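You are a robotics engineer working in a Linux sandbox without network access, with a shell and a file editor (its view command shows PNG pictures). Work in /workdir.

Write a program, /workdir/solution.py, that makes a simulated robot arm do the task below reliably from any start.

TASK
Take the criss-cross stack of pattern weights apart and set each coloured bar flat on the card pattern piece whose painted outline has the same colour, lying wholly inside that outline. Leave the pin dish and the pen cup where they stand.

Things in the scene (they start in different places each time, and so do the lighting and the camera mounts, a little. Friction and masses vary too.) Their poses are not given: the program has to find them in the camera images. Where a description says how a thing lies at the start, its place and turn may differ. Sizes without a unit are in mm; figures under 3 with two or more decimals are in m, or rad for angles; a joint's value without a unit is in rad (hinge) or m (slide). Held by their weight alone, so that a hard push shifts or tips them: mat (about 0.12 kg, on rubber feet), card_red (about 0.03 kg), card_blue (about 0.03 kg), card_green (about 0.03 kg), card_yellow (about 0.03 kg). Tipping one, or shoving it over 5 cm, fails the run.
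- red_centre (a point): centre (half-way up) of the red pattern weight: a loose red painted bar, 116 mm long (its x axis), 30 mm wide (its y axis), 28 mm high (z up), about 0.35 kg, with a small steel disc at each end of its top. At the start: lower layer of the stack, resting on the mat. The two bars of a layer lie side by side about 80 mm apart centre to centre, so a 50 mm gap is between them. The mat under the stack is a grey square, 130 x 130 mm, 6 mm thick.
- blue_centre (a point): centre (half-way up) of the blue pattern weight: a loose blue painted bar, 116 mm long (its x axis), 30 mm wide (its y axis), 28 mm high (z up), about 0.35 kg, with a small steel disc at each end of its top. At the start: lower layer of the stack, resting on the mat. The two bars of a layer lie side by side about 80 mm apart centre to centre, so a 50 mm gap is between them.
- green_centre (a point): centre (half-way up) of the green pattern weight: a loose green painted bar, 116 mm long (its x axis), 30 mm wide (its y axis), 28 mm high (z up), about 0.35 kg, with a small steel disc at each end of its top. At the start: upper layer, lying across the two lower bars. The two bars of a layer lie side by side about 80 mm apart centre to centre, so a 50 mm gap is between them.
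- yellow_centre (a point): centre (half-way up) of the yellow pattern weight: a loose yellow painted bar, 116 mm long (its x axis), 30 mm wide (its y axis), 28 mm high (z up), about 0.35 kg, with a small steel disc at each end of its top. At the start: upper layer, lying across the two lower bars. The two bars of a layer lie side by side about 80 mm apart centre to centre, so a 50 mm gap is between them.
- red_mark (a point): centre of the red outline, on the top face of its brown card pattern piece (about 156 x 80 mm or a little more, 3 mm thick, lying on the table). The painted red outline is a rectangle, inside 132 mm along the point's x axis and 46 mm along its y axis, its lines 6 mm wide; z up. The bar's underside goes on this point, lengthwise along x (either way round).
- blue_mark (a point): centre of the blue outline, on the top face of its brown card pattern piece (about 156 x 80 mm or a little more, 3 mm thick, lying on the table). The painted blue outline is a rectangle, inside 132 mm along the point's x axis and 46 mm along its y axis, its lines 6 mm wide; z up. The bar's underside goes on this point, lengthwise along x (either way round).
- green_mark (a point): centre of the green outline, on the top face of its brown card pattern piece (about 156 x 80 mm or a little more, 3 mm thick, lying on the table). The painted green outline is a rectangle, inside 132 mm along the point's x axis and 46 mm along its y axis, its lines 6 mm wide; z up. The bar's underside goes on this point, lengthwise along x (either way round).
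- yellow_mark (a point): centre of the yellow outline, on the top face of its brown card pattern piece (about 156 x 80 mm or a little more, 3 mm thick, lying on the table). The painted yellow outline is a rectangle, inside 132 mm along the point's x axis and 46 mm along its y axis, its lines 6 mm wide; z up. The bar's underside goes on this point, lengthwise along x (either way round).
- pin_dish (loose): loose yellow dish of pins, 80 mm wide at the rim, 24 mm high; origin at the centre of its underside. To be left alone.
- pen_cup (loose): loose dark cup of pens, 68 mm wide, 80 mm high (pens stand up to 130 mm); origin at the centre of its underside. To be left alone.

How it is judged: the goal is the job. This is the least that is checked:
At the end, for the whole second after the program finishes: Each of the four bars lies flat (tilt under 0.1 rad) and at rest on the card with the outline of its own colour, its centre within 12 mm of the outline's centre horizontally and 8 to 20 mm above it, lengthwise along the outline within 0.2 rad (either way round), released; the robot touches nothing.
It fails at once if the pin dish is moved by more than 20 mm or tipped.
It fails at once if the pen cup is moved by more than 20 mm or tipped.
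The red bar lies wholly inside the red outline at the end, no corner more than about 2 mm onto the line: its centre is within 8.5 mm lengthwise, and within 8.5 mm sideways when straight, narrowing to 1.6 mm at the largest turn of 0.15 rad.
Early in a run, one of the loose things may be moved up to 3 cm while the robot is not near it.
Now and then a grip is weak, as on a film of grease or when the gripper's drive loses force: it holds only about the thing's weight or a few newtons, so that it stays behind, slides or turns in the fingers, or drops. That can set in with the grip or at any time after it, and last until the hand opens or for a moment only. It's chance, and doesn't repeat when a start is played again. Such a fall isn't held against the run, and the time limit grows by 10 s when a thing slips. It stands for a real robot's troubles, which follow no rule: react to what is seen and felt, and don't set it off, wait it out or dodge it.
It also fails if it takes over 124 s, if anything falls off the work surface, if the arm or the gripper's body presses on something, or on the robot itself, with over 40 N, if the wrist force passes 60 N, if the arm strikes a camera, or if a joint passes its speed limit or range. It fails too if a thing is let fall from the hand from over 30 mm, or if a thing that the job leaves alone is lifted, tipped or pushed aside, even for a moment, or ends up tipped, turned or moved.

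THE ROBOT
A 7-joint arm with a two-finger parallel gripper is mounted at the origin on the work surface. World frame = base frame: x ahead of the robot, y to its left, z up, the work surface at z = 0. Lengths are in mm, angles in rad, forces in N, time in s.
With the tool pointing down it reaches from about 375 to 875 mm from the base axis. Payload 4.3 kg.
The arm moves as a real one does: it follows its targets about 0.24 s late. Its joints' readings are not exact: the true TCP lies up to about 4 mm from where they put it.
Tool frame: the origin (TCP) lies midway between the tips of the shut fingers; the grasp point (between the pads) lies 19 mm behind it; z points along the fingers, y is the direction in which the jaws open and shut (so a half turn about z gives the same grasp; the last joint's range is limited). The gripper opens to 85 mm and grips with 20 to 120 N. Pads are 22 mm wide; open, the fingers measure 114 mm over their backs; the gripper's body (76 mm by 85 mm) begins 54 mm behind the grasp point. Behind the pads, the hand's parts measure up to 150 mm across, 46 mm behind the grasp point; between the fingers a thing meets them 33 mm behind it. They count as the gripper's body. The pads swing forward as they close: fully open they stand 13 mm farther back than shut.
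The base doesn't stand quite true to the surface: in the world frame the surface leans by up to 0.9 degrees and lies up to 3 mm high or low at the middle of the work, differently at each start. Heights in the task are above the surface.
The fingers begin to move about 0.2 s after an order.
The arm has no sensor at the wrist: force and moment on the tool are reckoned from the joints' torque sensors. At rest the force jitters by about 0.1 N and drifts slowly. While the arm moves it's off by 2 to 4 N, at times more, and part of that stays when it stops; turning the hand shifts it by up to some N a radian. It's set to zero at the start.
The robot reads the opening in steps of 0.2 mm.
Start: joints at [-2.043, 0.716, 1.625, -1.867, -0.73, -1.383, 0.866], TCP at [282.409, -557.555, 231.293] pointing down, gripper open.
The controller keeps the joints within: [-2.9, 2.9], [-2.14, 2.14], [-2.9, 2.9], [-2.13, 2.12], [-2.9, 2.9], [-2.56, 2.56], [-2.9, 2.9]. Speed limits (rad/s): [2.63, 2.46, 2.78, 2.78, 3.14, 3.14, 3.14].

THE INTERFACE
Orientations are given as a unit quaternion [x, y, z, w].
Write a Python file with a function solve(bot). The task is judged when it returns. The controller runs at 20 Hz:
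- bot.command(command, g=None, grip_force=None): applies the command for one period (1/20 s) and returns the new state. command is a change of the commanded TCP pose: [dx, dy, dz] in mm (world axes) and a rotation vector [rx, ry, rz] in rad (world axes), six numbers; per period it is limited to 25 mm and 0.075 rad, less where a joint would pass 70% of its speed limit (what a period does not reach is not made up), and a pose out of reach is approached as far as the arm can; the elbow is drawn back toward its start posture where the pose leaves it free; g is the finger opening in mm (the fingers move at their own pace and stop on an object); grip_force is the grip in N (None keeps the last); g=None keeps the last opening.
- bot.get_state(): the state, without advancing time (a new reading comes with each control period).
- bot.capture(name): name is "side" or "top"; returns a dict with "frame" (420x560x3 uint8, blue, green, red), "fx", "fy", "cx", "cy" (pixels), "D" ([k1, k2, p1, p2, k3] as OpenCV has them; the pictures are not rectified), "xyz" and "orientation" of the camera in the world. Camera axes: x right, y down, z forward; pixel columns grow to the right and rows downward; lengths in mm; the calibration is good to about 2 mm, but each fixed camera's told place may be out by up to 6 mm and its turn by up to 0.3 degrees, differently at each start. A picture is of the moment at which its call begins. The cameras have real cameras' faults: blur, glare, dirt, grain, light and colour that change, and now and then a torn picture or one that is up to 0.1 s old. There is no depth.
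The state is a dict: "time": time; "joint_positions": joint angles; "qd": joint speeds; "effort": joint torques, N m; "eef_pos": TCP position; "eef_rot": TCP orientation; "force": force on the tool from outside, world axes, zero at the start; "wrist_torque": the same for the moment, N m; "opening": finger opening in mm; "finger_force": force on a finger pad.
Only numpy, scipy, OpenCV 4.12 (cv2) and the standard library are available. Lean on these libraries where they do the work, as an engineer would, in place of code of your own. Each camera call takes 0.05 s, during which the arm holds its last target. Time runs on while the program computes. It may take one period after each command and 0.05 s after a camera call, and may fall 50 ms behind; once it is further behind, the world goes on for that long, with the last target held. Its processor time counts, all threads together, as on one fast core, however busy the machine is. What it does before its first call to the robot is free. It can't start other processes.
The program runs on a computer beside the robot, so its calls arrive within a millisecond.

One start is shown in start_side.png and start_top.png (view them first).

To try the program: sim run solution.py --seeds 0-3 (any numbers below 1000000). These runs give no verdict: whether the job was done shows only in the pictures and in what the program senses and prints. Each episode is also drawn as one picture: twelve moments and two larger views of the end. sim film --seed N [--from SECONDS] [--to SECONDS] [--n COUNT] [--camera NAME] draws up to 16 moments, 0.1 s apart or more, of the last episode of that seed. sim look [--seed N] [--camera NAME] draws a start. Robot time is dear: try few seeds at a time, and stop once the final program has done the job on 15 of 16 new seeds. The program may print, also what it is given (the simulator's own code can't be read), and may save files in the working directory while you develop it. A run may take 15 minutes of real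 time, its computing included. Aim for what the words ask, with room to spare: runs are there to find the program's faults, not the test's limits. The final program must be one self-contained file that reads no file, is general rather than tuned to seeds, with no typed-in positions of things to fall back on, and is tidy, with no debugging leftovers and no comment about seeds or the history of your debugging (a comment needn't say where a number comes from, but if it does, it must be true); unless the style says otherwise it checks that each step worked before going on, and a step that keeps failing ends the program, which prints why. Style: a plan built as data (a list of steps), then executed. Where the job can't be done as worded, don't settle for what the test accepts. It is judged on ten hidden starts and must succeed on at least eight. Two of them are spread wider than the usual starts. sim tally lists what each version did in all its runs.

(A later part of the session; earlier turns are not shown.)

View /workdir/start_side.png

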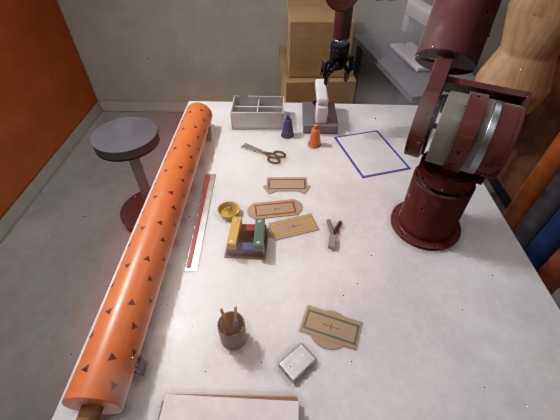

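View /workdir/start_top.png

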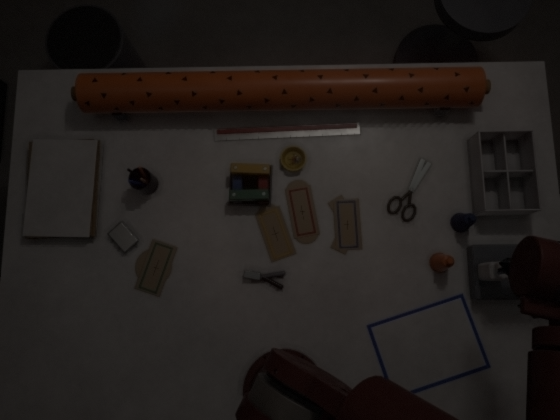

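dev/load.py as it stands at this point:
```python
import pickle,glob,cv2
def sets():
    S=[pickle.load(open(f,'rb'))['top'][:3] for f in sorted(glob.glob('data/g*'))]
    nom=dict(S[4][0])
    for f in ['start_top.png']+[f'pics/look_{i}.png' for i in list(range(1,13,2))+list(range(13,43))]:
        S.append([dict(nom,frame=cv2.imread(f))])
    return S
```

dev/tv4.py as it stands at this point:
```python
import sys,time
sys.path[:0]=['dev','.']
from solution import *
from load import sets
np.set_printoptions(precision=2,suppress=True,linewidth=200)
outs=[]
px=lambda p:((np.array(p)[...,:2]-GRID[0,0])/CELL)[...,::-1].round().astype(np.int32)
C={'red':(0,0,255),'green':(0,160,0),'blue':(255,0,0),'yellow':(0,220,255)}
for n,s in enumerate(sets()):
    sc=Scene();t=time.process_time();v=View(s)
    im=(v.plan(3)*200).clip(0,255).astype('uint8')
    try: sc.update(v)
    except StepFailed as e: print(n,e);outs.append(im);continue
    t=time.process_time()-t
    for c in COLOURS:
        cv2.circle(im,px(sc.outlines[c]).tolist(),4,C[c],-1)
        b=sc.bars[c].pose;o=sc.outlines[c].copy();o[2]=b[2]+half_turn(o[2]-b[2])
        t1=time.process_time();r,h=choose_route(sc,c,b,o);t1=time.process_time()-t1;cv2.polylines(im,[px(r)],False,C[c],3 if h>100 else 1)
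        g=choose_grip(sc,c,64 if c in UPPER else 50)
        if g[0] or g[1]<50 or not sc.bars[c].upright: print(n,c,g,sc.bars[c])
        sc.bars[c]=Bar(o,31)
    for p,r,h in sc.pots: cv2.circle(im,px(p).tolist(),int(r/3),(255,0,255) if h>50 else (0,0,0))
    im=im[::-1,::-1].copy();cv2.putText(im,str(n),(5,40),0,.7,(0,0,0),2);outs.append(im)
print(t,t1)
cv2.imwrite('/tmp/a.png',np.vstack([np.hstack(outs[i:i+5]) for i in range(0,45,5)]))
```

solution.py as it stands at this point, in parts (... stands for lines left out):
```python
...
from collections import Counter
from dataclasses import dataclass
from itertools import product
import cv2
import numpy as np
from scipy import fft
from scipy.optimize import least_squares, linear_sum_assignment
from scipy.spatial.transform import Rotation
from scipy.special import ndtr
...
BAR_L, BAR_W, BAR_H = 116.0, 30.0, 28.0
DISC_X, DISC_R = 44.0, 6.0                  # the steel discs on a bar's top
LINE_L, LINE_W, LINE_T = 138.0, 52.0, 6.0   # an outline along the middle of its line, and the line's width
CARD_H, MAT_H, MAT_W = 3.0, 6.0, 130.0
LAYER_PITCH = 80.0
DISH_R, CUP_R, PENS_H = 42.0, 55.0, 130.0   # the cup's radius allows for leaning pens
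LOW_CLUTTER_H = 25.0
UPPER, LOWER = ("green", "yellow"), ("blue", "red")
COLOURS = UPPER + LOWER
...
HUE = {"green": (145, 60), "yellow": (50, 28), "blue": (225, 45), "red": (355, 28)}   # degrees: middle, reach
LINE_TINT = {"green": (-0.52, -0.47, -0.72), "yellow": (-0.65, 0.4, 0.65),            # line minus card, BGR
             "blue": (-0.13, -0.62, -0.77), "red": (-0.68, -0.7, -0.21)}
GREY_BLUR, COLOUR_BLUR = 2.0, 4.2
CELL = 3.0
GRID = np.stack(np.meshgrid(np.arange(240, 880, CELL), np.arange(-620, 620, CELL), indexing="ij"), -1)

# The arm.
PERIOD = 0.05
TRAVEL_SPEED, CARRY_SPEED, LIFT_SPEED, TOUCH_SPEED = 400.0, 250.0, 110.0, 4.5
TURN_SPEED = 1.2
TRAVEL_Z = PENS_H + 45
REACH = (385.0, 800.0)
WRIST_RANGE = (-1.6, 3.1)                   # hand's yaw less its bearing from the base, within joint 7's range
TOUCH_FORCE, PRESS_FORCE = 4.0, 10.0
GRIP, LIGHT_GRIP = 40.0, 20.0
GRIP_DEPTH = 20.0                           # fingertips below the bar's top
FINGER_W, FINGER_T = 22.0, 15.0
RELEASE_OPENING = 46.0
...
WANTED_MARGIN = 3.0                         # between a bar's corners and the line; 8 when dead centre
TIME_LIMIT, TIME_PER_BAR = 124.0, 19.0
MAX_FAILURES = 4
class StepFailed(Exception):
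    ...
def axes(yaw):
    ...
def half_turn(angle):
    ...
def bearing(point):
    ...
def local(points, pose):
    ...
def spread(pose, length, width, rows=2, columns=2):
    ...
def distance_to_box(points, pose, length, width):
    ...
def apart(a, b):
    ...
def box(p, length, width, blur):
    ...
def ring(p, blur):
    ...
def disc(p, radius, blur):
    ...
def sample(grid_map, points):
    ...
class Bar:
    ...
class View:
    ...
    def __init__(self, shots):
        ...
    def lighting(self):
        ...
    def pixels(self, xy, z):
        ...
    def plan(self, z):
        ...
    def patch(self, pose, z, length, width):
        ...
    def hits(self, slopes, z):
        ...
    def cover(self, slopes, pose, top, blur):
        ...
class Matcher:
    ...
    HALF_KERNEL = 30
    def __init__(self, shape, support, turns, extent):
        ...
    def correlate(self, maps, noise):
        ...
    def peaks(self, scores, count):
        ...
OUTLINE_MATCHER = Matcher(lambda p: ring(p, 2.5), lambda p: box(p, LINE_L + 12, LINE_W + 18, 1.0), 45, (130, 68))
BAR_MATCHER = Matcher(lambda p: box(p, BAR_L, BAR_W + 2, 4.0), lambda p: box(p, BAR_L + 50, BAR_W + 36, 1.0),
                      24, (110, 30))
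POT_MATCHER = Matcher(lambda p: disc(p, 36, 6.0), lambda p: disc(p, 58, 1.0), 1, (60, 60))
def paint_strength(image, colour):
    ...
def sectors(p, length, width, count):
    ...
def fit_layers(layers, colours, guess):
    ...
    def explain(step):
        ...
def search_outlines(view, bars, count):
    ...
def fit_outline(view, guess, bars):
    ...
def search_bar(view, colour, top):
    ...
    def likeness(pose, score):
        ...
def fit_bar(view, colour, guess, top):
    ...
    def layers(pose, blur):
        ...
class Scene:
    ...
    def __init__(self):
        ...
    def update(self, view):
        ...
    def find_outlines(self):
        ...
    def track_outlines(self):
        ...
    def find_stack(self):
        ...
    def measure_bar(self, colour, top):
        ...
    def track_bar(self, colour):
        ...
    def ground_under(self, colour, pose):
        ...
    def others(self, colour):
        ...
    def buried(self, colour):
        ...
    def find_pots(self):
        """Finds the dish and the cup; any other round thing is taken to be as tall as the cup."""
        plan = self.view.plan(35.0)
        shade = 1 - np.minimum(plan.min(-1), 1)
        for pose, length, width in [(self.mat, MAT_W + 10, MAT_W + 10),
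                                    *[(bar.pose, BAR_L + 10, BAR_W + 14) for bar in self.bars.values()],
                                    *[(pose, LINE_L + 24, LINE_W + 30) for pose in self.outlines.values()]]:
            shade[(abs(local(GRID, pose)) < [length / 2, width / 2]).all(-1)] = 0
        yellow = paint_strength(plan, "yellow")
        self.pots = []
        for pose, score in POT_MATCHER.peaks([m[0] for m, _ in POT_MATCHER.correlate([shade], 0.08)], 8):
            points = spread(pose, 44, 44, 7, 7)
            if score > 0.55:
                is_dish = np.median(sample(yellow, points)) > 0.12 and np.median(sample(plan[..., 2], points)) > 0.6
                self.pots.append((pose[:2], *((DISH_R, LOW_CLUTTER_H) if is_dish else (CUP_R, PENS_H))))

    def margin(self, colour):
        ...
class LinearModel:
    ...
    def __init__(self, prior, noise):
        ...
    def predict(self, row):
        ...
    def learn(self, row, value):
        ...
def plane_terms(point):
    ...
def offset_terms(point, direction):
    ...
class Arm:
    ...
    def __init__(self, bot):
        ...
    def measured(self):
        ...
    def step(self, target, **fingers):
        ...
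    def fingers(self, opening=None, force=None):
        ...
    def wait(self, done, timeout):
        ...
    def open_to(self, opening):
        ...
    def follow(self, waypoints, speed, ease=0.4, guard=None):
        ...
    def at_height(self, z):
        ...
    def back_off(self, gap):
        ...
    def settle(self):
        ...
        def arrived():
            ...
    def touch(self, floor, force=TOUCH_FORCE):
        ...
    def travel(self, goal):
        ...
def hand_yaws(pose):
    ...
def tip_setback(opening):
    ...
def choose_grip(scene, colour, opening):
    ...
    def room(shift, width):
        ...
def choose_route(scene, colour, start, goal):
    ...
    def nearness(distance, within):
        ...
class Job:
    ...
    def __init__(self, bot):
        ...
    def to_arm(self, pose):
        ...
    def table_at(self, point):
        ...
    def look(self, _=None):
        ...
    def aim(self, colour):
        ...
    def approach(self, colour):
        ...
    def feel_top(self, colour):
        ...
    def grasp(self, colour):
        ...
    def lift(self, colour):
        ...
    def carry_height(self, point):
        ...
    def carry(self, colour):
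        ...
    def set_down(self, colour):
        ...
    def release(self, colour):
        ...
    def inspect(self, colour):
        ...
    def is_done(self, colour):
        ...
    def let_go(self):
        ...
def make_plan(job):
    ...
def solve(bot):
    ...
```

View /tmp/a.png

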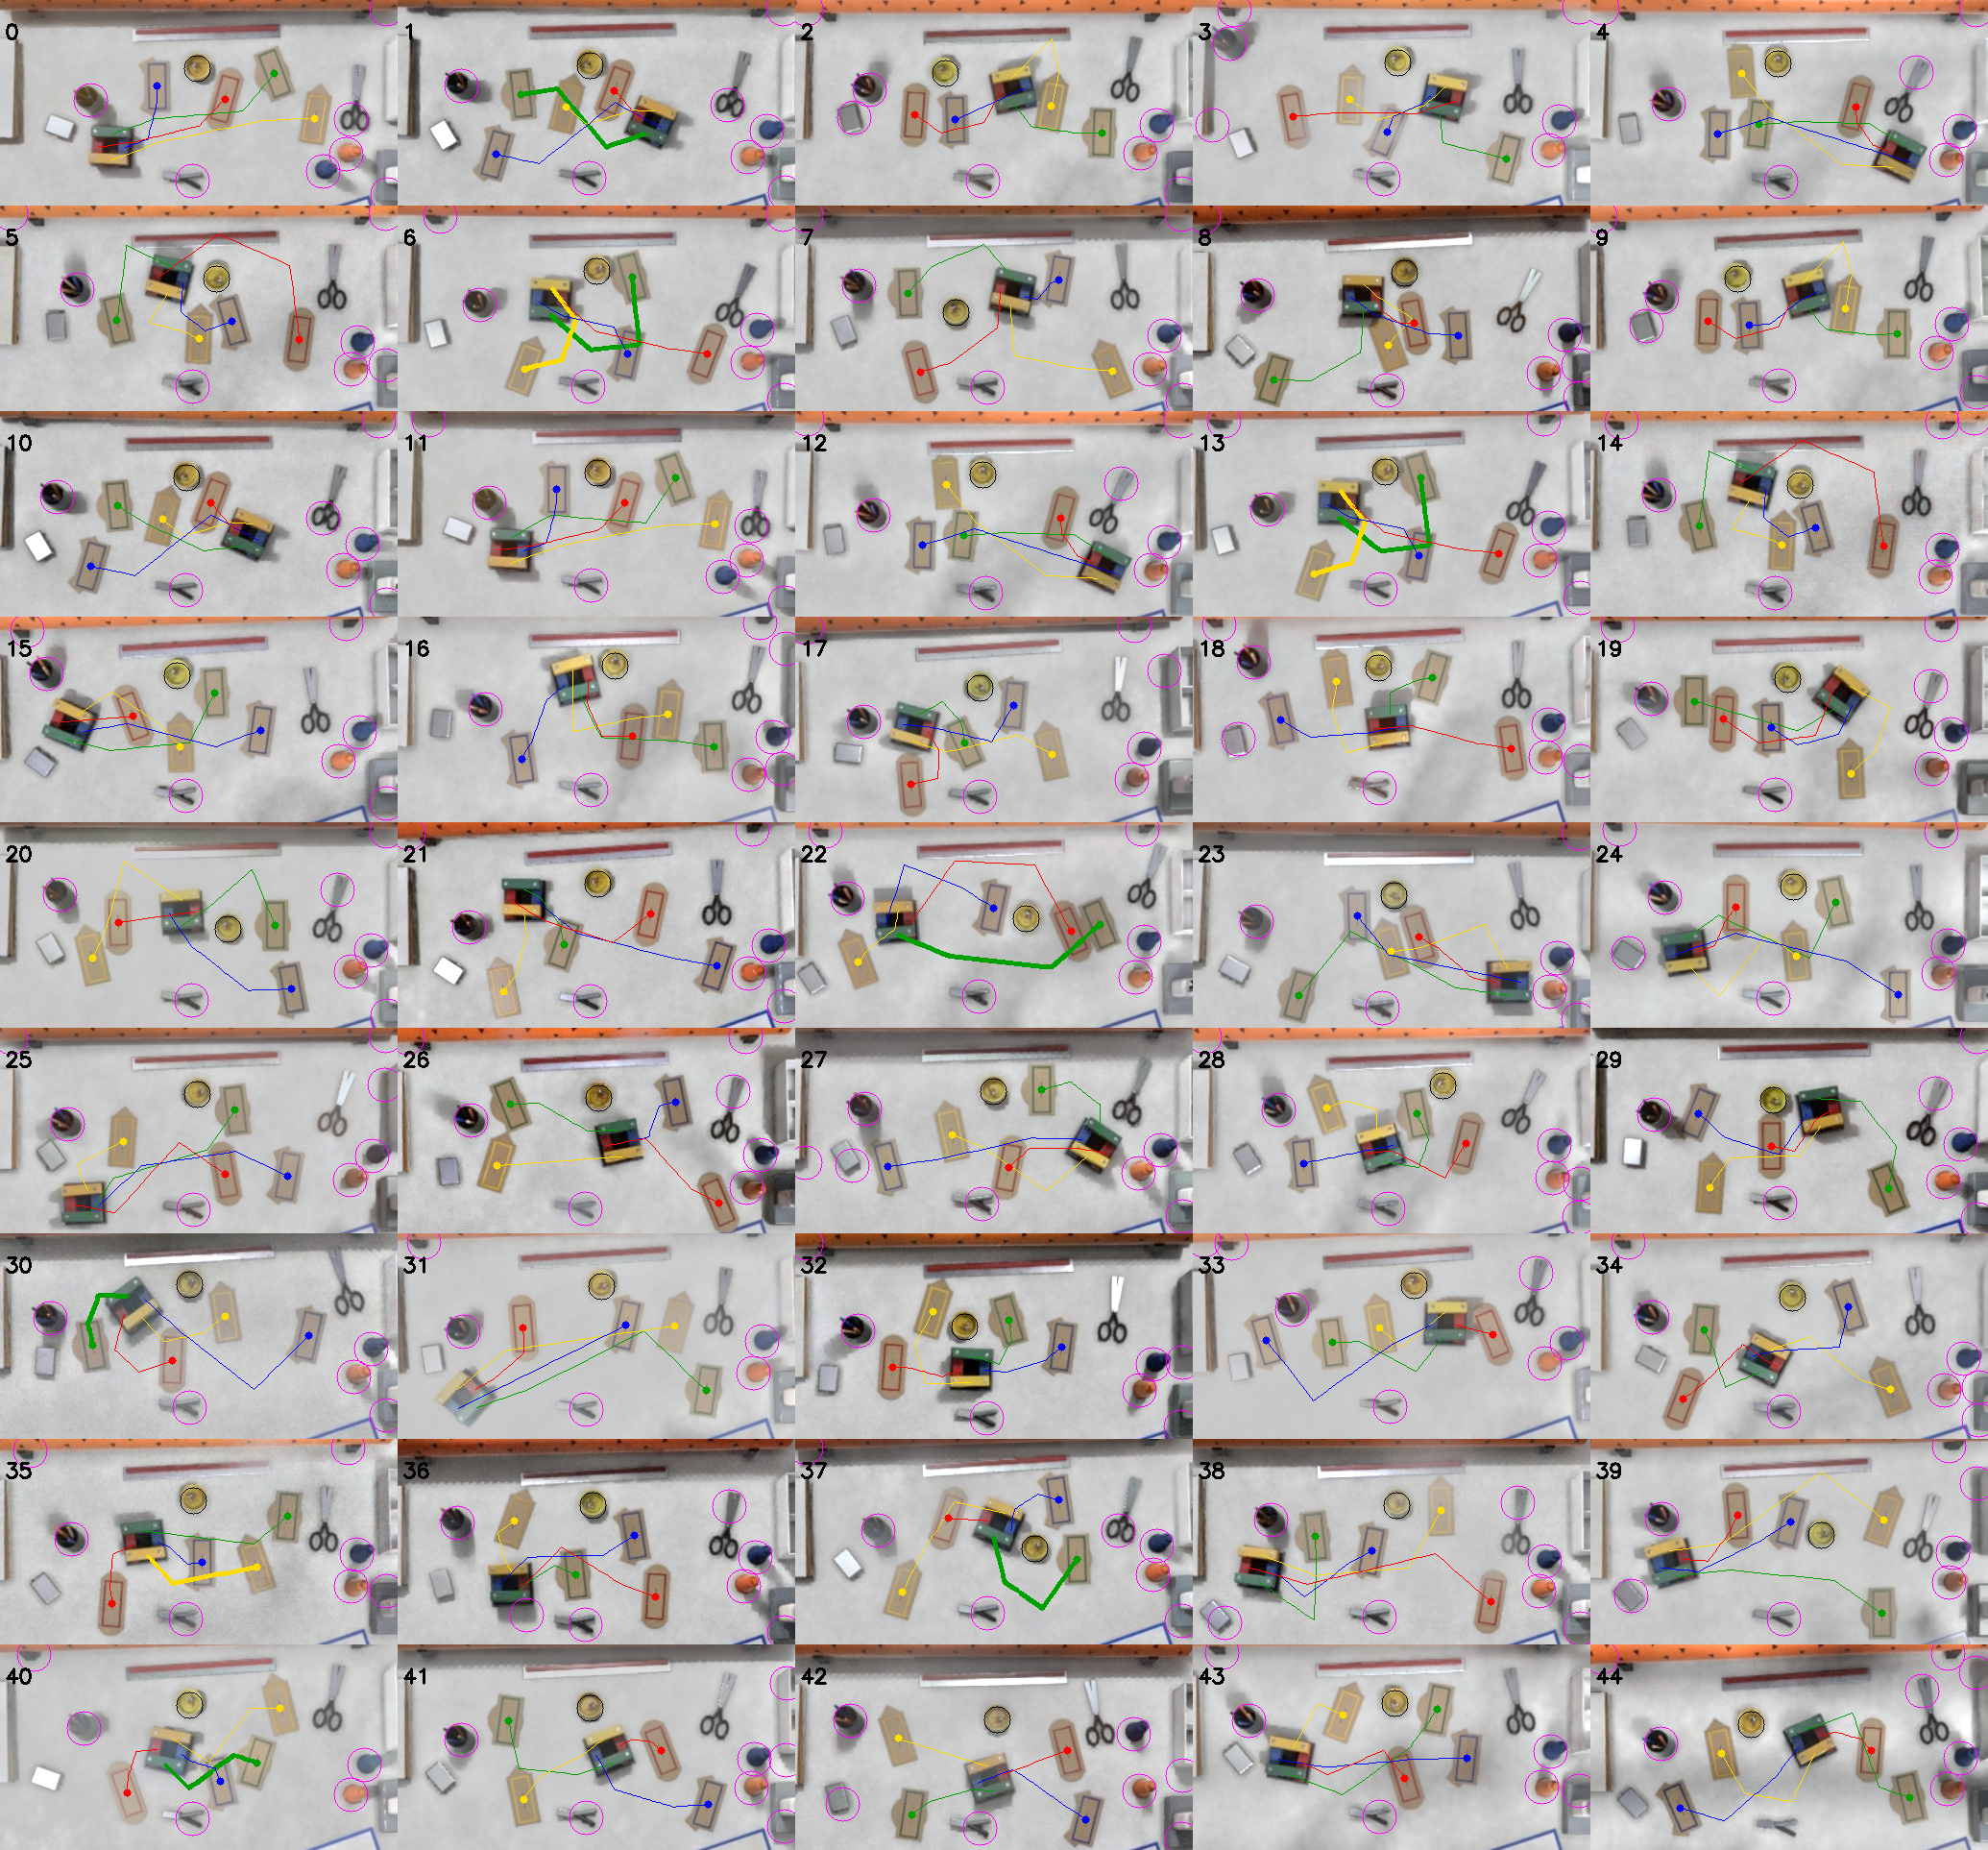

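```bash
cd /workdir; sed -i 's/REACH = (385.0, 800.0)/REACH = (385.0, 745.0)/' solution.py
sed 's/            if score > 0.55:$/            if score > 0.6 and pose[0]<780 and abs(pose[1])<540: print(f"{score:.2f}({pose[0]:.0f},{pose[1]:.0f})",end=" ")\n            if score > 0.55:/' solution.py > /tmp/s2.py; OMP_NUM_THREADS=1 python3 - <<'E'
import sys;sys.path[:0]=['/tmp','dev']
from s2 import *
from load import sets
for n,s in enumerate(sets()):
    print(n,end=': ');Scene().update(View(s));print()
E
```

```text
0: 0.86(345,-389) 0.84(399,-461) 0.81(567,337) 0.77(666,4) 0.61(315,19) 
1: 0.86(471,-533) 0.82(675,19) 0.80(612,421) 0.79(390,-473) 0.64(324,22) 
2: 0.87(651,151) 0.86(402,-458) 0.82(489,-509) 0.81(600,388) 0.68(513,436) 0.66(315,34) 
3: 0.83(684,-20) 0.79(501,-524) 0.76(411,-491) 0.63(321,25) 
4: 0.88(681,34) 0.84(471,-533) 0.82(555,376) 0.81(381,-491) 0.67(312,25) 
5: 0.88(453,-497) 0.87(651,-56) 0.82(618,379) 0.80(369,-476) 0.72(315,19) 
6: 0.82(492,-503) 0.81(675,-2) 0.80(570,364) 0.78(390,-473) 0.63(315,25) 
7: 0.84(474,-533) 0.81(369,-488) 0.80(630,421) 0.79(546,118) 0.65(312,19) 
8: 0.85(357,-476) 0.82(669,-41) 0.77(600,418) 0.66(303,13) 
9: 0.86(651,160) 0.86(420,-461) 0.82(510,-509) 0.80(594,397) 0.68(504,445) 0.66(318,31) 
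10: 0.86(465,-512) 0.82(672,37) 0.81(612,442) 0.79(384,-452) 0.64(321,40) 
11: 0.87(363,-395) 0.84(414,-470) 0.81(594,334) 0.77(687,-5) 0.61(336,16) 
12: 0.87(681,34) 0.84(471,-533) 0.82(555,376) 0.81(384,-491) 0.67(312,25) 0.61(654,-398) 
13: 0.82(516,-491) 0.80(690,19) 0.80(573,388) 0.78(414,-464) 0.63(324,34) 
14: 0.88(447,-479) 0.87(648,-35) 0.81(618,406) 0.80(363,-458) 0.72(312,43) 
15: 0.85(429,-437) 0.82(696,67) 0.78(519,-503) 0.74(702,475) 0.63(321,40) 
16: 0.82(591,346) 0.82(387,-476) 0.79(726,-59) 0.65(339,16) 
17: 0.86(372,-431) 0.86(468,-470) 0.84(552,406) 0.81(657,43) 0.68(318,43) 
18: 0.90(543,-491) 0.82(720,40) 0.82(441,-482) 0.74(738,430) 0.61(498,478) 
19: 0.85(405,-446) 0.84(684,4) 0.79(513,-506) 0.75(624,430) 0.65(324,43) 
20: 0.85(414,-476) 0.84(480,-539) 0.80(546,-92) 0.78(654,433) 0.63(324,22) 
21: 0.86(687,-5) 0.83(495,-539) 0.80(408,-476) 0.76(552,397) 0.67(321,19) 
22: 0.87(396,-443) 0.87(507,-470) 0.84(579,-101) 0.78(642,457) 0.70(336,46) 
23: 0.88(456,-518) 0.79(351,-494) 0.76(570,421) 0.68(651,-8) 0.68(300,28) 
24: 0.86(678,-14) 0.82(495,-497) 0.80(645,388) 0.71(408,-467) 0.61(330,49) 0.60(471,502) 
25: 0.85(405,-473) 0.83(672,4) 0.81(579,409) 0.63(312,16) 
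26: 0.90(660,-8) 0.80(591,391) 0.77(483,-512) 0.66(315,34) 0.63(381,-470) 
27: 0.87(498,-521) 0.86(426,-452) 0.78(627,403) 0.74(681,1) 0.62(330,37) 
28: 0.88(513,-509) 0.87(699,-161) 0.81(411,-503) 0.81(624,352) 0.63(315,10) 
29: 0.84(399,-482) 0.82(516,-536) 0.79(609,421) 0.74(654,49) 0.67(333,28) 0.60(675,-458) 
30: 0.83(432,-485) 0.83(519,-539) 0.77(615,463) 0.69(720,28) 0.61(336,28) 
31: 0.82(714,-17) 0.78(543,-518) 0.77(444,-491) 0.74(573,415) 
32: 0.82(588,91) 0.80(576,424) 0.80(471,-497) 0.75(390,-455) 0.72(303,22) 
33: 0.83(717,-71) 0.80(474,-479) 0.78(642,310) 
34: 0.86(678,-11) 0.85(390,-485) 0.79(618,427) 0.70(324,16) 
35: 0.88(687,16) 0.86(519,-494) 0.83(567,397) 0.74(420,-476) 0.63(318,40) 
36: 0.88(510,-497) 0.86(420,-461) 0.79(672,10) 0.76(618,433) 0.68(300,34) 
37: 0.87(546,-509) 0.80(537,-128) 0.78(456,-497) 0.75(594,361) 0.67(336,19) 
38: 0.88(498,-479) 0.85(405,-461) 0.81(627,376) 0.71(672,-17) 0.64(324,37) 0.61(681,-395) 
39: 0.84(525,-512) 0.82(432,-500) 0.81(579,-101) 0.79(630,397) 0.65(318,16) 0.62(390,493) 
40: 0.83(504,-518) 0.78(411,-476) 0.76(690,28) 0.66(618,358) 0.65(336,19) 
41: 0.87(522,-494) 0.81(582,421) 0.77(432,-485) 0.75(681,19) 0.66(339,31) 
42: 0.87(423,-455) 0.87(600,-437) 0.76(642,448) 0.76(645,-11) 0.63(381,472) 0.62(306,43) 
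43: 0.86(546,-497) 0.82(696,-11) 0.82(435,-470) 0.80(642,445) 0.63(342,37) 
44: 0.90(630,118) 0.83(570,400) 0.79(525,-536) 0.75(429,-494) 0.61(735,-416)
```

```bash
cd /workdir; python3 - <<'E'
s=open('solution.py').read()
s=s.replace('''            if score > 0.55:
                is_dish''','''            faint, strong = np.percentile(sample(shade, points), [20, 80])
            if score > 0.6 and faint > 0.55 * strong:       # round, and solid all over
                is_dish''')
open('solution.py','w').write(s)
E
cat > dev/mk.py <<'E'
# builds a logging copy of the solution
s=open('/workdir/solution.py').read()
s+='''

import pickle,os,time as _t
_solve=solve
def solve(bot):
    name=f'data/r{int(_t.time()*10)%10**7}_{os.getpid()}.pk';F=open(name,'wb');tag=['']
    print(name)
    class B:
        def get_state(s): return bot.get_state()
        def command(s,c,**k):
            r=bot.command(c,**k);pickle.dump(('s',tag[0],J[0].arm.target.copy(),r),F);F.flush();return r
        def capture(s,n):
            r=bot.capture(n);pickle.dump(('c',tag[0],n,r),F);F.flush();return r
    J=[None]
    def wrap(n):
        f=getattr(Job,n)
        def g(self,c=None):
            J[0]=self;tag[0]=f'{n}:{c}'
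            try: f(self,c)
            finally:
                if n in('look','inspect'): pickle.dump(('j',tag[0],self.arm.state['time'],dict(bars={k:(b.pose.copy(),b.top,b.level,b.upright) for k,b in self.scene.bars.items()},out=dict(self.scene.outlines),pots=list(self.scene.pots),off=self.offset.mean.copy(),tab=self.table.mean.copy())),F);F.flush()
        g.__name__=n;setattr(Job,n,g)
    for n in 'look approach feel_top grasp lift carry set_down release inspect'.split(): wrap(n)
    _solve(B())
'''
open('/workdir/dev/logged.py','w').write(s)
E
cat > dev/rep.py <<'E'
import pickle,sys,numpy as np,itertools
np.set_printoptions(precision=1,suppress=True,linewidth=220)
def load(f):
    F=open(f,'rb');L=[]
    try:
        while 1:L.append(pickle.load(F))
    except Exception:pass
    return L
if __name__=='__main__':
  L=load(sys.argv[1])
  if len(sys.argv)>2:
    a,b=map(float,sys.argv[2:4])
    for k,t,c,s in L:
        if k=='s' and a<=s['time']<=b: print(f"{s['time']:.2f} {t:14} z{c[2]:.1f}",s['eef_pos']-c[:3],s['force'],s['wrist_torque']*10,round(s['opening'],1),round(s['finger_force'],1))
  else:
    for (k,t),g in itertools.groupby(L,lambda r:r[:2]):
        g=list(g)
        if k=='s':
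            S=[r[3] for r in g];fz=[s['force'][2] for s in S];ff=[s['finger_force'] for s in S]
            print(f"{S[0]['time']:6.1f} {t:16} {S[-1]['time']-S[0]['time']:.1f}s fz {min(fz):.0f}..{max(fz):.0f} ff {min(ff):.0f}..{max(ff):.0f} op {S[-1]['opening']:.1f}",S[-1]['eef_pos'],S[-1]['eef_pos']-g[-1][2][:3],S[-1]['joint_positions'])
        if k=='j':
            d=g[-1][3]
            if t[:4]=='look':
                print('      bars',*[f"{c[0]}{b[0]*[1,1,57.3]}{b[1]:.0f}{'' if b[2] else '?'}{'' if b[3] else 'ROLLED'}" for c,b in d['bars'].items()]);print('      outl',*[f"{c[0]}{b*[1,1,57.3]}" for c,b in d['out'].items()],*[(int(p[0][0]),int(p[0][1])) for p in d['pots'] if p[0][0]<780 and -400<p[0][1]<540])
            else: print('      off',d['off']*([1,1e3,1e3]*2),'tab',d['tab']*[1,1e3,1e3])
E
OMP_NUM_THREADS=1 python3 dev/tv4.py; python3 dev/mk.py; sim run dev/logged.py --seeds 1-2; for f in data/r*; do python3 dev/rep.py $f; done
```

```text
2.0334317330000005 0.0536536070000011
seed 1: stopped at 144.01 s: out of time (144.01 s, 5.57 s of it while the program computed)
  peaks (forces smoothed over 0.04 s; joint_speed as a share of its limit): {'wrist_N': 39.72, 'joint_speed': 0.56}
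  printed:
    data/r2182358_9618.pk
     21.0 s  green bar laid, -7.0 mm inside its line
     21.0 s  inspect (green) failed: the bar does not lie well inside its outline
     33.8 s  green bar laid, 4.0 mm inside its line
     41.0 s  carry (yellow) failed: the bar has slipped out of the fingers
     64.9 s  yellow bar laid, -283.9 mm inside its line
     64.9 s  inspect (yellow) failed: the bar does not lie well inside its outline
     81.1 s  green bar laid, 4.1 mm inside its line
     95.4 s  feel_top (yellow) failed: no bar is felt where one was seen
    116.4 s  green bar laid, 5.9 mm inside its line
    130.6 s  feel_top (yellow) failed: no bar is felt where one was seen
seed 2: ran (75.53 s, 2.12 s of it while the program computed)
  peaks (forces smoothed over 0.04 s; joint_speed as a share of its limit): {'wrist_N': 35.68, 'joint_speed': 0.58}
  printed:
    data/r2182365_9621.pk
     25.8 s  green bar laid, -25.8 mm inside its line
     25.8 s  inspect (green) failed: the bar does not lie well inside its outline
     42.9 s  green bar laid, 0.0 mm inside its line
     42.9 s  inspect (green) failed: the bar does not lie well inside its outline
     58.6 s  green bar laid, -0.8 mm inside its line
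     58.6 s  inspect (green) failed: the bar does not lie well inside its outline
     74.2 s  green bar laid, -0.7 mm inside its line
     74.2 s  inspect (green) failed: the bar does not lie well inside its outline
    Giving up: inspect has failed 4 times.
seed 1 drawn, picture: /workdir/pics/film_12_1.png
seed 2 drawn, picture: /workdir/pics/film_12_2.png
2 run
   0.7 look:None        0.0s fz 0..0 ff 0..0 op 85.3 [ 282.2 -557.5  231.2] [-0.  -0.1  0.3] [-2.   0.7  1.6 -1.9 -0.7 -1.4  0.9]
      bars g[556.2 -63.3 -76.4]62 y[634.2 -51.6 -78.2]62 b[604.  -96.5  12.7]34 r[586.4 -18.4  12.7]34
      outl g[ 465.7 -338.4   -1.9] y[ 548.6 -179.9  -10.7] b[506.  120.2   1.7] r[522.  247.3  -4.3] (651, 151) (600, 388) (513, 436)
   0.8 approach:green   2.7s fz -2..2 ff 0..0 op 0.0 [556.8 -64.7  86. ] [ 0.7 -1.4  1.9] [-0.8  0.6  1.1 -2.1 -0.8 -0.8  2.1]
   3.5 feel_top:green   4.4s fz -2..26 ff 0..13 op 63.6 [554.8 -63.6  65. ] [-1.3 -0.3 -0.5] [-0.8  0.6  1.  -2.1 -0.8 -0.8  2.1]
   8.0 grasp:green      3.2s fz -1..27 ff 0..41 op 29.3 [556.6 -63.5  40. ] [ 0.5 -0.2  0.5] [-0.7  0.7  0.9 -2.1 -0.8 -0.7  2.1]
  11.3 lift:green       0.8s fz -7..25 ff 38..40 op 29.1 [558.  -64.5  87. ] [ 1.9 -1.2 -5.3] [-0.8  0.6  1.  -2.1 -0.7 -0.8  2. ]
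  12.1 carry:green      2.0s fz -6..-2 ff 40..40 op 29.1 [ 465.2 -336.5   92.9] [-0.5  1.9  0.9] [-1.1  0.6  0.8 -2.  -0.6 -0.8  0.1]
  14.1 set_down:green   3.5s fz -6..25 ff 40..43 op 29.1 [ 465.5 -338.4   10.1] [-0.2  0.  -1.1] [-1.   0.7  0.7 -2.  -0.7 -0.7  0.2]
  17.6 release:green    0.7s fz -0..26 ff 0..43 op 45.9 [ 465.9 -336.    22.6] [  0.2   2.4 -13.6] [-1.   0.7  0.7 -2.  -0.7 -0.7  0.1]
  18.4 look:green       2.2s fz -3..1 ff 0..0 op 45.9 [ 284.4 -556.9  232. ] [2.1 0.5 1.1] [-1.7  0.5  1.  -1.7 -0.4 -1.2  0.5]
  21.0 look:green       0.0s fz 0..0 ff 0..0 op 45.9 [ 282.  -557.8  231.3] [-0.3 -0.4  0.4] [-1.7  0.5  1.  -1.8 -0.5 -1.2  0.5]
      bars g[ 478.2 -325.1   -0.6]31 y[634.1 -51.6 -78.4]62 b[604.  -96.5  12.7]34 r[586.4 -18.4  12.7]34
      outl g[ 465.7 -338.4   -1.9] y[ 548.6 -179.9  -10.7] b[506.  120.2   1.7] r[513.2 228.7  -4.3] (651, 151) (600, 388) (513, 436)
      off [ -1.6   0.2   0.9 -11.4   1.2   4.8] tab [-2.2 -0.8 -1.7]
  21.1 approach:green   2.3s fz -1..2 ff 0..0 op 50.0 [ 476.5 -339.4   49.1] [ 0.2 -1.2  2. ] [-1.4  0.8  1.2 -2.1 -1.  -1.   0.4]
  23.4 grasp:green      3.2s fz -1..34 ff 0..39 op 29.3 [ 476.6 -338.3   10. ] [ 0.3 -0.1  0.6] [-1.3  0.9  1.1 -2.1 -1.  -0.9  0.4]
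  26.7 lift:green       0.7s fz -7..36 ff 39..45 op 28.9 [ 475.6 -337.8   50.2] [-0.8  0.4 -5.9] [-1.4  0.8  1.2 -2.1 -1.  -0.9  0.4]
  27.4 carry:green      0.7s fz -6..-3 ff 45..45 op 28.9 [ 465.7 -351.9   57.4] [ 2.  -0.4  1.3] [-1.4  0.8  1.2 -2.1 -0.9 -0.9  0.3]
  28.1 set_down:green   1.8s fz -6..10 ff 45..47 op 28.9 [ 464.  -351.8   13. ] [ 0.3 -0.3 -1.2] [-1.4  0.8  1.1 -2.1 -1.  -0.9  0.4]
  30.0 release:green    0.7s fz -1..11 ff 0..47 op 45.9 [ 465.1 -348.8   26.1] [  1.3   2.8 -13.1] [-1.4  0.8  1.1 -2.1 -1.  -0.9  0.4]
  30.8 look:green       2.4s fz -3..2 ff 0..0 op 45.9 [ 283.5 -558.5  232.3] [ 1.3 -1.1  1.4] [-1.9  0.5  1.3 -1.8 -0.6 -1.2  0.7]
  33.8 look:green       0.0s fz -0..-0 ff 0..0 op 45.9 [ 282.6 -557.5  231.5] [ 0.3 -0.1  0.6] [-1.9  0.6  1.3 -1.8 -0.6 -1.2  0.7]
      bars g[ 463.5 -341.1   -0.7]31 y[634.1 -51.6 -78.4]62 b[604.  -96.5  12.7]34 r[586.4 -18.4  12.7]34
      outl g[ 465.7 -338.4   -1.9] y[ 548.6 -179.9  -10.7] b[506.  120.2   1.7] r[513.2 228.7  -4.3] (651, 151) (600, 388) (513, 436)
      off [ -2.6  -0.4   0.6 -10.7   0.5   3.4] tab [-2.3 -2.  -5.8]
  33.9 approach:yellow  2.9s fz -2..2 ff 0..0 op 53.8 [631.8 -63.7  79.3] [ 0.3 -1.2  1.3] [-0.8  0.8  1.2 -1.9 -0.9 -1.1  2.2]
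  36.8 grasp:yellow     3.6s fz -2..32 ff 0..39 op 29.1 [631.6 -63.6  40.3] [ 0.1 -1.1  0.3] [-0.8  0.9  1.2 -2.  -1.  -1.1  2.2]
  40.4 lift:yellow      0.5s fz -4..19 ff 29..41 op 27.3 [630.5 -59.5  57.5] [-1.   3.  -6.7] [-0.9  0.9  1.3 -2.  -1.  -1.1  2.2]
  41.0 carry:yellow     0.0s fz 2..2 ff 0..0 op 19.5 [630.8 -60.7  60.5] [-0.7  1.9 -3.8] [-0.9  0.9  1.3 -2.  -1.  -1.1  2.2]
  41.0 look:None        2.9s fz -2..2 ff 0..0 op 0.0 [ 284.2 -556.5  231.8] [2.  0.9 0.9] [-2.   0.7  1.6 -1.9 -0.7 -1.4  0.9]
  44.6 look:None        0.0s fz -0..-0 ff 0..0 op 0.0 [ 281.9 -557.3  231.1] [-0.3  0.1  0.2] [-2.   0.7  1.6 -1.9 -0.7 -1.4  0.9]
      bars g[ 462.  -341.5   -0.5]31 y[631.2 -48.  -77.9]62? b[604.  -96.5  12.7]34 r[586.4 -18.4  12.7]34
      outl g[ 465.7 -338.4   -1.9] y[ 548.6 -179.9  -10.7] b[506.  120.2   1.7] r[513.2 228.7  -4.3] (651, 151) (600, 388) (513, 436)
  44.7 approach:yellow  2.9s fz -2..2 ff 0..0 op 0.0 [629.4 -60.   79.6] [ 0.8 -1.1  1.7] [-0.9  0.9  1.3 -2.  -1.  -1.1  2.2]
  47.6 feel_top:yellow  4.0s fz -2..23 ff 0..10 op 53.5 [627.8 -58.9  64.1] [-1.1  0.1 -0.3] [-0.9  0.9  1.3 -2.  -1.  -1.1  2.2]
  51.7 grasp:yellow     3.4s fz -2..24 ff 0..39 op 29.3 [629.4 -58.7  39.1] [0.5 0.2 0.7] [-0.9  0.9  1.3 -2.  -1.  -1.1  2.2]
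  55.1 lift:yellow      0.5s fz -7..24 ff 38..40 op 29.1 [627.8 -56.1  59.7] [-1.1  2.9 -5. ] [-0.9  0.9  1.3 -2.  -1.  -1.1  2.2]
  55.7 carry:yellow     1.9s fz -6..-2 ff 40..40 op 29.1 [ 548.1 -190.3   66.2] [2.2 0.9 0.6] [-1.2  0.8  1.3 -2.1 -0.9 -1.   0.9]
  57.7 set_down:yellow  2.8s fz -6..11 ff 40..42 op 29.1 [ 546.3 -191.4    9.3] [ 0.4 -0.2 -1.2] [-1.1  0.9  1.1 -2.1 -1.1 -0.9  0.9]
  60.5 release:yellow   0.7s fz -2..19 ff 0..43 op 45.9 [ 546.5 -188.1   22.3] [  0.5   3.1 -13.2] [-1.1  0.8  1.1 -2.1 -1.  -0.9  0.9]
  61.3 look:yellow      2.7s fz -2..2 ff 0..0 op 45.9 [ 283.7 -558.7  232.4] [ 1.4 -1.3  1.5] [-1.9  0.6  1.4 -1.8 -0.6 -1.2  0.7]
  64.9 look:yellow      0.0s fz 2..2 ff 0..0 op 45.9 [ 282.4 -557.6  231.3] [ 0.2 -0.2  0.4] [-1.9  0.6  1.4 -1.8 -0.6 -1.2  0.7]
      bars g[ 453.7 -341.9   -0.4]31 y[498.4 118.7  -2.8]53?ROLLED b[603.2 -99.1  15.6]34 r[585.7 -15.7  14.2]34
      outl g[ 465.7 -338.4   -1.9] y[ 548.6 -179.9  -10.7] b[506.  120.2   1.7] r[513.2 228.7  -4.3] (651, 151) (600, 388) (513, 436)
      off [ -2.6  -0.4   0.6 -10.7   0.5   3.4] tab [-2.6 -3.5 -5.9]
  64.9 approach:green   2.5s fz -2..3 ff 0..0 op 50.0 [ 450.9 -353.5   50.6] [-0.1  0.4  2.4] [-1.4  0.8  1.1 -2.1 -0.9 -0.9  0.3]
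  67.5 grasp:green      4.2s fz -1..37 ff 0..39 op 29.1 [ 451.3 -354.2   13.2] [ 0.3 -0.3  2.4] [-1.3  0.8  1.  -2.1 -1.  -0.8  0.3]
  71.8 lift:green       0.6s fz -6..38 ff 39..40 op 29.1 [ 452.6 -354.2   51.5] [ 1.6 -0.4 -7.7] [-1.4  0.7  1.1 -2.1 -0.9 -0.9  0.3]
  72.5 carry:green      1.0s fz -5..-3 ff 40..40 op 29.1 [ 463.3 -350.2   61.5] [0.4 0.1 2.4] [-1.4  0.7  1.1 -2.1 -0.9 -0.9  0.3]
  73.5 set_down:green   3.4s fz -6..30 ff 40..44 op 29.1 [ 463.2 -350.4   13.1] [ 0.3 -0.  -1. ] [-1.3  0.8  1.  -2.1 -1.  -0.8  0.4]
  77.0 release:green    0.7s fz -3..27 ff 0..44 op 45.9 [ 463.2 -348.2   28.1] [  0.2   2.1 -11. ] [-1.3  0.8  1.1 -2.1 -0.9 -0.9  0.3]
  77.8 look:green       2.3s fz -3..2 ff 0..0 op 45.9 [ 283.  -557.2  233.3] [0.7 0.2 2.4] [-1.9  0.5  1.2 -1.8 -0.5 -1.2  0.6]
  81.1 look:green       0.0s fz -1..-1 ff 0..0 op 45.9 [ 282.5 -557.5  233.2] [ 0.2 -0.1  2.3] [-1.9  0.5  1.3 -1.8 -0.6 -1.2  0.7]
      bars g[ 469.4 -339.6   -1.5]31 y[498.  113.6   1.6]53?ROLLED b[603.2 -99.1  15.6]34 r[585.7 -15.7  14.2]34
      outl g[ 465.7 -338.4   -1.9] y[ 548.6 -179.9  -10.7] b[506.  120.2   1.7] r[513.2 228.7  -4.3] (651, 151) (600, 388) (513, 436)
      off [ -3.   -1.8   0.6 -10.5   0.4   3. ] tab [-2.6 -3.5 -5.8]
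  81.1 approach:yellow  3.5s fz -2..3 ff 0..0 op 0.0 [493.7 103.   70.7] [-1.5 -0.4  1.8] [-0.1  0.5  0.5 -2.1 -0.4 -0.6  0.7]
  84.6 feel_top:yellow  10.8s fz -1..3 ff 0..0 op 0.0 [495.5 103.3  16.5] [ 0.2 -0.1  3.3] [-0.   0.6  0.4 -2.1 -0.5 -0.5  0.8]
  95.4 look:None        3.6s fz -2..3 ff 0..0 op 0.0 [ 283.  -557.5  233.2] [ 0.7 -0.1  2.3] [-1.7  0.5  1.  -1.7 -0.4 -1.2  0.5]
 100.1 look:None        0.0s fz -1..-1 ff 0..0 op 0.0 [ 282.4 -557.5  233.1] [ 0.1 -0.1  2.2] [-1.7  0.5  1.  -1.7 -0.5 -1.2  0.5]
      bars g[ 475.5 -340.    -1.5]31 y[498.1 113.7   1.4]53?ROLLED b[603.1 -99.1  15.6]34 r[585.7 -15.7  14.2]34
      outl g[ 465.7 -338.4   -1.9] y[ 548.6 -179.9  -10.7] b[506.  120.2   1.7] r[513.2 228.7  -4.3] (651, 151) (600, 388) (513, 436)
 100.1 approach:green   2.6s fz -2..2 ff 0..0 op 50.0 [ 472.8 -351.6   50.3] [ 0.3 -0.1  2.4] [-1.4  0.8  1.2 -2.1 -1.  -1.   0.4]
 102.8 grasp:green      4.2s fz -1..35 ff 0..39 op 29.1 [ 472.5 -351.6   13. ] [ 0.  -0.1  2.3] [-1.4  0.9  1.1 -2.1 -1.  -0.9  0.4]
 107.1 lift:green       0.7s fz -7..37 ff 39..40 op 29.1 [ 471.7 -350.9   54.1] [-0.8  0.6 -4.9] [-1.4  0.8  1.2 -2.1 -0.9 -1.   0.4]
 107.8 carry:green      1.1s fz -5..-3 ff 40..40 op 29.1 [ 463.1 -350.1   61.4] [ 0.4 -0.1  2.3] [-1.4  0.8  1.2 -2.1 -0.9 -0.9  0.3]
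 109.0 set_down:green   3.3s fz -6..30 ff 40..44 op 29.1 [ 463.  -350.1   13.2] [ 0.4 -0.2 -1.1] [-1.3  0.8  1.1 -2.1 -1.  -0.9  0.4]
 112.4 release:green    0.7s fz -2..28 ff 0..44 op 45.9 [ 463.1 -347.9   28.4] [  0.5   2.  -10.9] [-1.4  0.8  1.1 -2.1 -1.  -0.9  0.4]
 113.1 look:green       2.5s fz -3..2 ff 0..0 op 45.9 [ 282.8 -557.3  233.3] [0.6 0.1 2.4] [-1.9  0.6  1.3 -1.8 -0.6 -1.2  0.7]
 116.4 look:green       0.0s fz 1..1 ff 0..0 op 45.9 [ 282.7 -557.4  233.4] [ 0.4 -0.   2.5] [-1.9  0.6  1.3 -1.8 -0.6 -1.2  0.7]
      bars g[ 463.7 -339.5   -1.1]31 y[498.5 114.5   0.1]53?ROLLED b[603.2 -99.1  15.6]34 r[585.6 -15.7  14.1]34
      outl g[ 465.7 -338.4   -1.9] y[ 548.6 -179.9  -10.7] b[506.  120.2   1.7] r[513.2 228.7  -4.3] (651, 151) (600, 388) (513, 436)
      off [ -3.2  -2.5   0.8 -10.3   0.2   2.7] tab [-2.6 -3.6 -6. ]
 116.4 approach:yellow  3.4s fz -2..2 ff 0..0 op 0.0 [494.2 104.   70.9] [-1.3 -0.4  2.1] [-0.1  0.5  0.5 -2.1 -0.4 -0.6  0.7]
 119.9 feel_top:yellow  10.8s fz -1..3 ff 0..0 op 0.0 [495.7 104.4  16.4] [ 0.2 -0.1  3.3] [-0.   0.6  0.4 -2.1 -0.5 -0.5  0.8]
 130.7 look:None        3.6s fz -3..2 ff 0..0 op 0.0 [ 283.  -557.6  233.2] [ 0.7 -0.2  2.3] [-1.7  0.5  1.  -1.7 -0.4 -1.2  0.5]
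 135.4 look:None        0.0s fz -0..-0 ff 0..0 op 0.0 [ 282.3 -557.5  233.1] [ 0.1 -0.1  2.2] [-1.7  0.5  1.  -1.7 -0.5 -1.2  0.5]
      bars g[ 461.7 -339.7   -0.7]31 y[498.  114.2   0.6]53?ROLLED b[603.1 -99.1  15.6]34 r[585.7 -15.7  14.2]34
      outl g[ 465.7 -338.4   -1.9] y[ 548.6 -179.9  -10.7] b[506.  120.2   1.7] r[513.2 228.7  -4.3] (651, 151) (600, 388) (513, 436)
 135.4 approach:yellow  3.5s fz -2..2 ff 0..0 op 0.0 [494.  103.8  70.9] [-1.  -0.3  2.2] [-0.1  0.5  0.5 -2.1 -0.4 -0.6  0.7]
 138.9 feel_top:yellow  5.1s fz -1..2 ff 0..0 op 0.0 [495.3 104.1  42.1] [ 0.3 -0.1  3.3] [-0.   0.6  0.4 -2.1 -0.5 -0.5  0.7]
   0.7 look:None        0.0s fz 0..0 ff 0..0 op 85.3 [ 282.2 -557.5  231.2] [-0.  -0.1  0.3] [-2.   0.7  1.6 -1.9 -0.7 -1.4  0.9]
      bars g[ 460.9 -152.9   67.9]62 y[ 533.  -183.4   66.7]62 b[ 481.5 -205.   -22.7]34 r[ 512.4 -131.2  -22.7]34
      outl g[586.4 234.2   6.3] y[546.4  94.5 -14.2] b[398.2 314.3 -16. ] r[598.4 -57.4 -20.3] (675, 22) (612, 421)
   0.8 approach:green   4.0s fz -2..3 ff 0..0 op 0.0 [ 460.1 -154.8   85.5] [-0.7 -1.9  0.6] [-0.5  0.5  0.4 -2.1 -0.3 -0.6 -1.1]
   4.8 feel_top:green   4.8s fz -2..26 ff 0..13 op 63.6 [ 459.3 -152.8   63.4] [-1.6  0.1 -0.7] [-0.5  0.5  0.3 -2.1 -0.3 -0.5 -1.1]
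   9.6 grasp:green      3.2s fz -2..23 ff 0..42 op 29.1 [ 461.  -153.1   38.2] [ 0.1 -0.2  0. ] [-0.4  0.6  0.3 -2.1 -0.4 -0.5 -1.1]
  12.9 lift:green       0.8s fz -6..23 ff 40..42 op 29.1 [ 462.6 -154.    85.1] [ 1.7 -1.1 -5.4] [-0.5  0.5  0.3 -2.1 -0.3 -0.6 -1.1]
  13.7 carry:green      3.8s fz -7..-2 ff 40..40 op 29.1 [587. 236.  92.] [ 0.6  1.9 -0.1] [ 0.1  0.7  0.6 -1.7 -0.4 -0.9  0.7]
  17.5 set_down:green   3.5s fz -6..3 ff 40..41 op 29.1 [585.1 230.7  11.2] [-1.3 -3.4 -1.2] [-0.2  0.9  1.  -1.9 -0.9 -0.9  1.1]
  21.1 release:green    0.7s fz -1..4 ff 0..41 op 45.9 [583.9 230.9  21.9] [ -2.5  -3.2 -15.4] [-0.2  0.8  1.  -1.9 -0.9 -0.9  1.1]
  21.8 look:green       3.3s fz -3..3 ff 0..0 op 45.9 [ 284.  -557.   231.1] [1.7 0.3 0.2] [-1.9  0.6  1.3 -1.8 -0.6 -1.2  0.7]
  25.8 look:green       0.0s fz 0..0 ff 0..0 op 45.9 [ 281.6 -561.6  231.4] [-0.6 -4.2  0.5] [-1.9  0.6  1.3 -1.8 -0.6 -1.2  0.7]
      bars g[585.9 226.5   6.1]31 y[ 533.  -183.2   66.8]62 b[ 481.5 -205.   -22.7]34 r[ 512.4 -131.2  -22.7]34
      outl g[595.6 261.5   6.2] y[546.4  94.5 -14.2] b[398.2 314.3 -16. ] r[598.4 -57.4 -20.3] (675, 19) (612, 421)
      off [2.  0.4 1.6 3.4 0.9 3.4] tab [-1.8  3.3  7.8]
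  25.9 approach:green   4.8s fz -3..2 ff 0..0 op 50.0 [586.6 231.5  47.9] [-1.6  0.8 -0.8] [-0.4  1.   1.4 -2.  -1.1 -1.2  1.3]
  30.7 grasp:green      3.1s fz -2..36 ff 0..39 op 29.3 [588.1 230.8  11.2] [-0.2  0.2  0.2] [-0.4  1.   1.3 -2.  -1.1 -1.2  1.3]
  33.9 lift:green       0.7s fz -7..33 ff 38..40 op 29.1 [587.2 230.9  51.1] [-1.   0.2 -6.1] [-0.4  1.   1.4 -2.  -1.1 -1.2  1.3]
  34.6 carry:green      0.6s fz -6..-4 ff 40..40 op 29.1 [595.7 264.9  57.9] [-2.3 -0.8  0.4] [-0.4  1.   1.4 -1.9 -1.  -1.2  1.3]
  35.3 set_down:green   2.4s fz -6..24 ff 40..43 op 29.1 [598.  265.8  11.5] [ 0.  0. -1.] [-0.4  1.1  1.3 -1.9 -1.1 -1.2  1.3]
  37.8 release:green    0.7s fz -1..21 ff 0..43 op 45.9 [595.1 268.5  22.4] [ -2.9   2.8 -15.1] [-0.4  1.   1.3 -1.9 -1.1 -1.2  1.3]
  38.5 look:green       3.8s fz -3..2 ff 0..0 op 45.9 [ 284.3 -556.4  231.1] [2.1 1.  0.2] [-2.   0.6  1.5 -1.8 -0.7 -1.3  0.8]
  42.9 look:green       0.0s fz 1..1 ff 0..0 op 45.9 [ 282.7 -558.2  231.6] [ 0.5 -0.8  0.7] [-2.   0.7  1.5 -1.8 -0.7 -1.3  0.8]
      bars g[596.4 268.8   6.9]31 y[ 533.  -183.3   66.6]62 b[ 481.5 -205.   -22.7]34 r[ 512.4 -131.2  -22.7]34
      outl g[595.6 261.5   6.2] y[546.4  94.5 -14.2] b[398.2 314.3 -16. ] r[598.4 -57.4 -20.3] (675, 22) (612, 421)
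      off [2.3 0.1 0.4 3.3 0.9 3.5] tab [-1.8  3.3  7.8]
  42.9 approach:green   3.7s fz -3..2 ff 0..0 op 50.0 [599.8 272.8  51. ] [ 1.  -0.4  2.3] [-0.4  1.   1.4 -1.9 -1.1 -1.3  1.3]
  46.7 grasp:green      3.1s fz -2..36 ff 0..38 op 29.3 [598.7 273.2  11.4] [-0.1  0.1  0. ] [-0.3  1.1  1.3 -1.9 -1.1 -1.2  1.3]
  49.8 lift:green       0.7s fz -6..33 ff 38..39 op 29.3 [599.7 274.3  52.3] [ 0.9  1.1 -5.1] [-0.4  1.   1.4 -1.9 -1.1 -1.2  1.3]
  50.6 carry:green      0.5s fz -6..-4 ff 39..39 op 29.3 [600.  265.6  58. ] [ 2.  -0.1  0.6] [-0.4  1.   1.4 -1.9 -1.1 -1.2  1.3]
  51.2 set_down:green   2.2s fz -7..19 ff 39..42 op 29.3 [597.9 265.7  11.5] [-0.2  0.  -1. ] [-0.4  1.1  1.3 -1.9 -1.1 -1.2  1.3]
  53.5 release:green    0.7s fz -1..16 ff 0..42 op 45.9 [594.9 268.4  22.2] [ -3.1   2.7 -15.3] [-0.4  1.   1.3 -1.9 -1.1 -1.2  1.3]
  54.2 look:green       3.8s fz -4..2 ff 0..0 op 45.9 [ 284.4 -556.5  231.1] [2.1 0.9 0.2] [-2.   0.7  1.5 -1.8 -0.7 -1.3  0.8]
  58.6 look:green       0.0s fz -1..-1 ff 0..0 op 45.9 [ 282.7 -558.2  231.6] [ 0.5 -0.8  0.7] [-2.   0.7  1.5 -1.8 -0.7 -1.3  0.8]
      bars g[596.7 268.1   8.5]31 y[ 533.  -183.1   66.7]62 b[ 481.5 -205.   -22.7]34 r[ 512.4 -131.2  -22.7]34
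      outl g[595.6 261.5   6.2] y[546.4  94.5 -14.2] b[398.2 314.3 -16. ] r[598.4 -57.4 -20.3] (675, 22) (609, 421)
      off [2.3 0.1 0.4 3.3 0.9 3.6] tab [-1.8  3.3  7.9]
  58.6 approach:green   3.7s fz -3..2 ff 0..0 op 50.0 [600.  272.1  50.7] [ 0.9 -0.3  2.2] [-0.4  1.   1.4 -1.9 -1.1 -1.3  1.3]
  62.4 grasp:green      3.1s fz -2..35 ff 0..38 op 29.3 [598.9 272.5  11.4] [-0.2  0.1 -0. ] [-0.3  1.1  1.3 -1.9 -1.1 -1.2  1.3]
  65.5 lift:green       0.7s fz -8..34 ff 38..39 op 29.1 [600.5 273.7  52.5] [ 1.3  1.2 -4.9] [-0.4  1.   1.4 -1.9 -1.1 -1.2  1.2]
  66.3 carry:green      0.6s fz -7..-4 ff 39..39 op 29.1 [599.6 266.6  58.5] [1.6 0.9 1.2] [-0.4  1.   1.4 -1.9 -1.1 -1.2  1.3]
  66.9 set_down:green   2.2s fz -6..20 ff 39..42 op 29.3 [598.1 265.8  11.5] [ 0.1  0.  -1.1] [-0.4  1.1  1.3 -1.9 -1.1 -1.2  1.3]
  69.2 release:green    0.7s fz -1..19 ff 0..42 op 45.9 [595.3 268.6  22.6] [ -2.7   2.8 -15. ] [-0.4  1.   1.3 -1.9 -1.1 -1.2  1.3]
  69.9 look:green       3.8s fz -3..2 ff 0..0 op 45.9 [ 284.2 -556.3  231. ] [2.  1.1 0.1] [-2.   0.7  1.5 -1.8 -0.7 -1.3  0.8]
  74.2 look:green       0.0s fz 2..2 ff 0..0 op 45.9 [ 282.6 -558.   231.4] [ 0.3 -0.6  0.5] [-2.   0.7  1.5 -1.8 -0.7 -1.3  0.8]
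      bars g[596.8 268.2   8.2]31 y[ 533.1 -183.3   66.6]62 b[ 481.5 -205.   -22.7]34 r[ 512.4 -131.2  -22.7]34
      outl g[595.6 261.5   6.2] y[546.4  94.5 -14.2] b[398.2 314.3 -16. ] r[598.4 -57.4 -20.3] (675, 22) (612, 421)
      off [2.3 0.1 0.4 3.4 1.  3.7] tab [-1.8  3.3  8. ]
```

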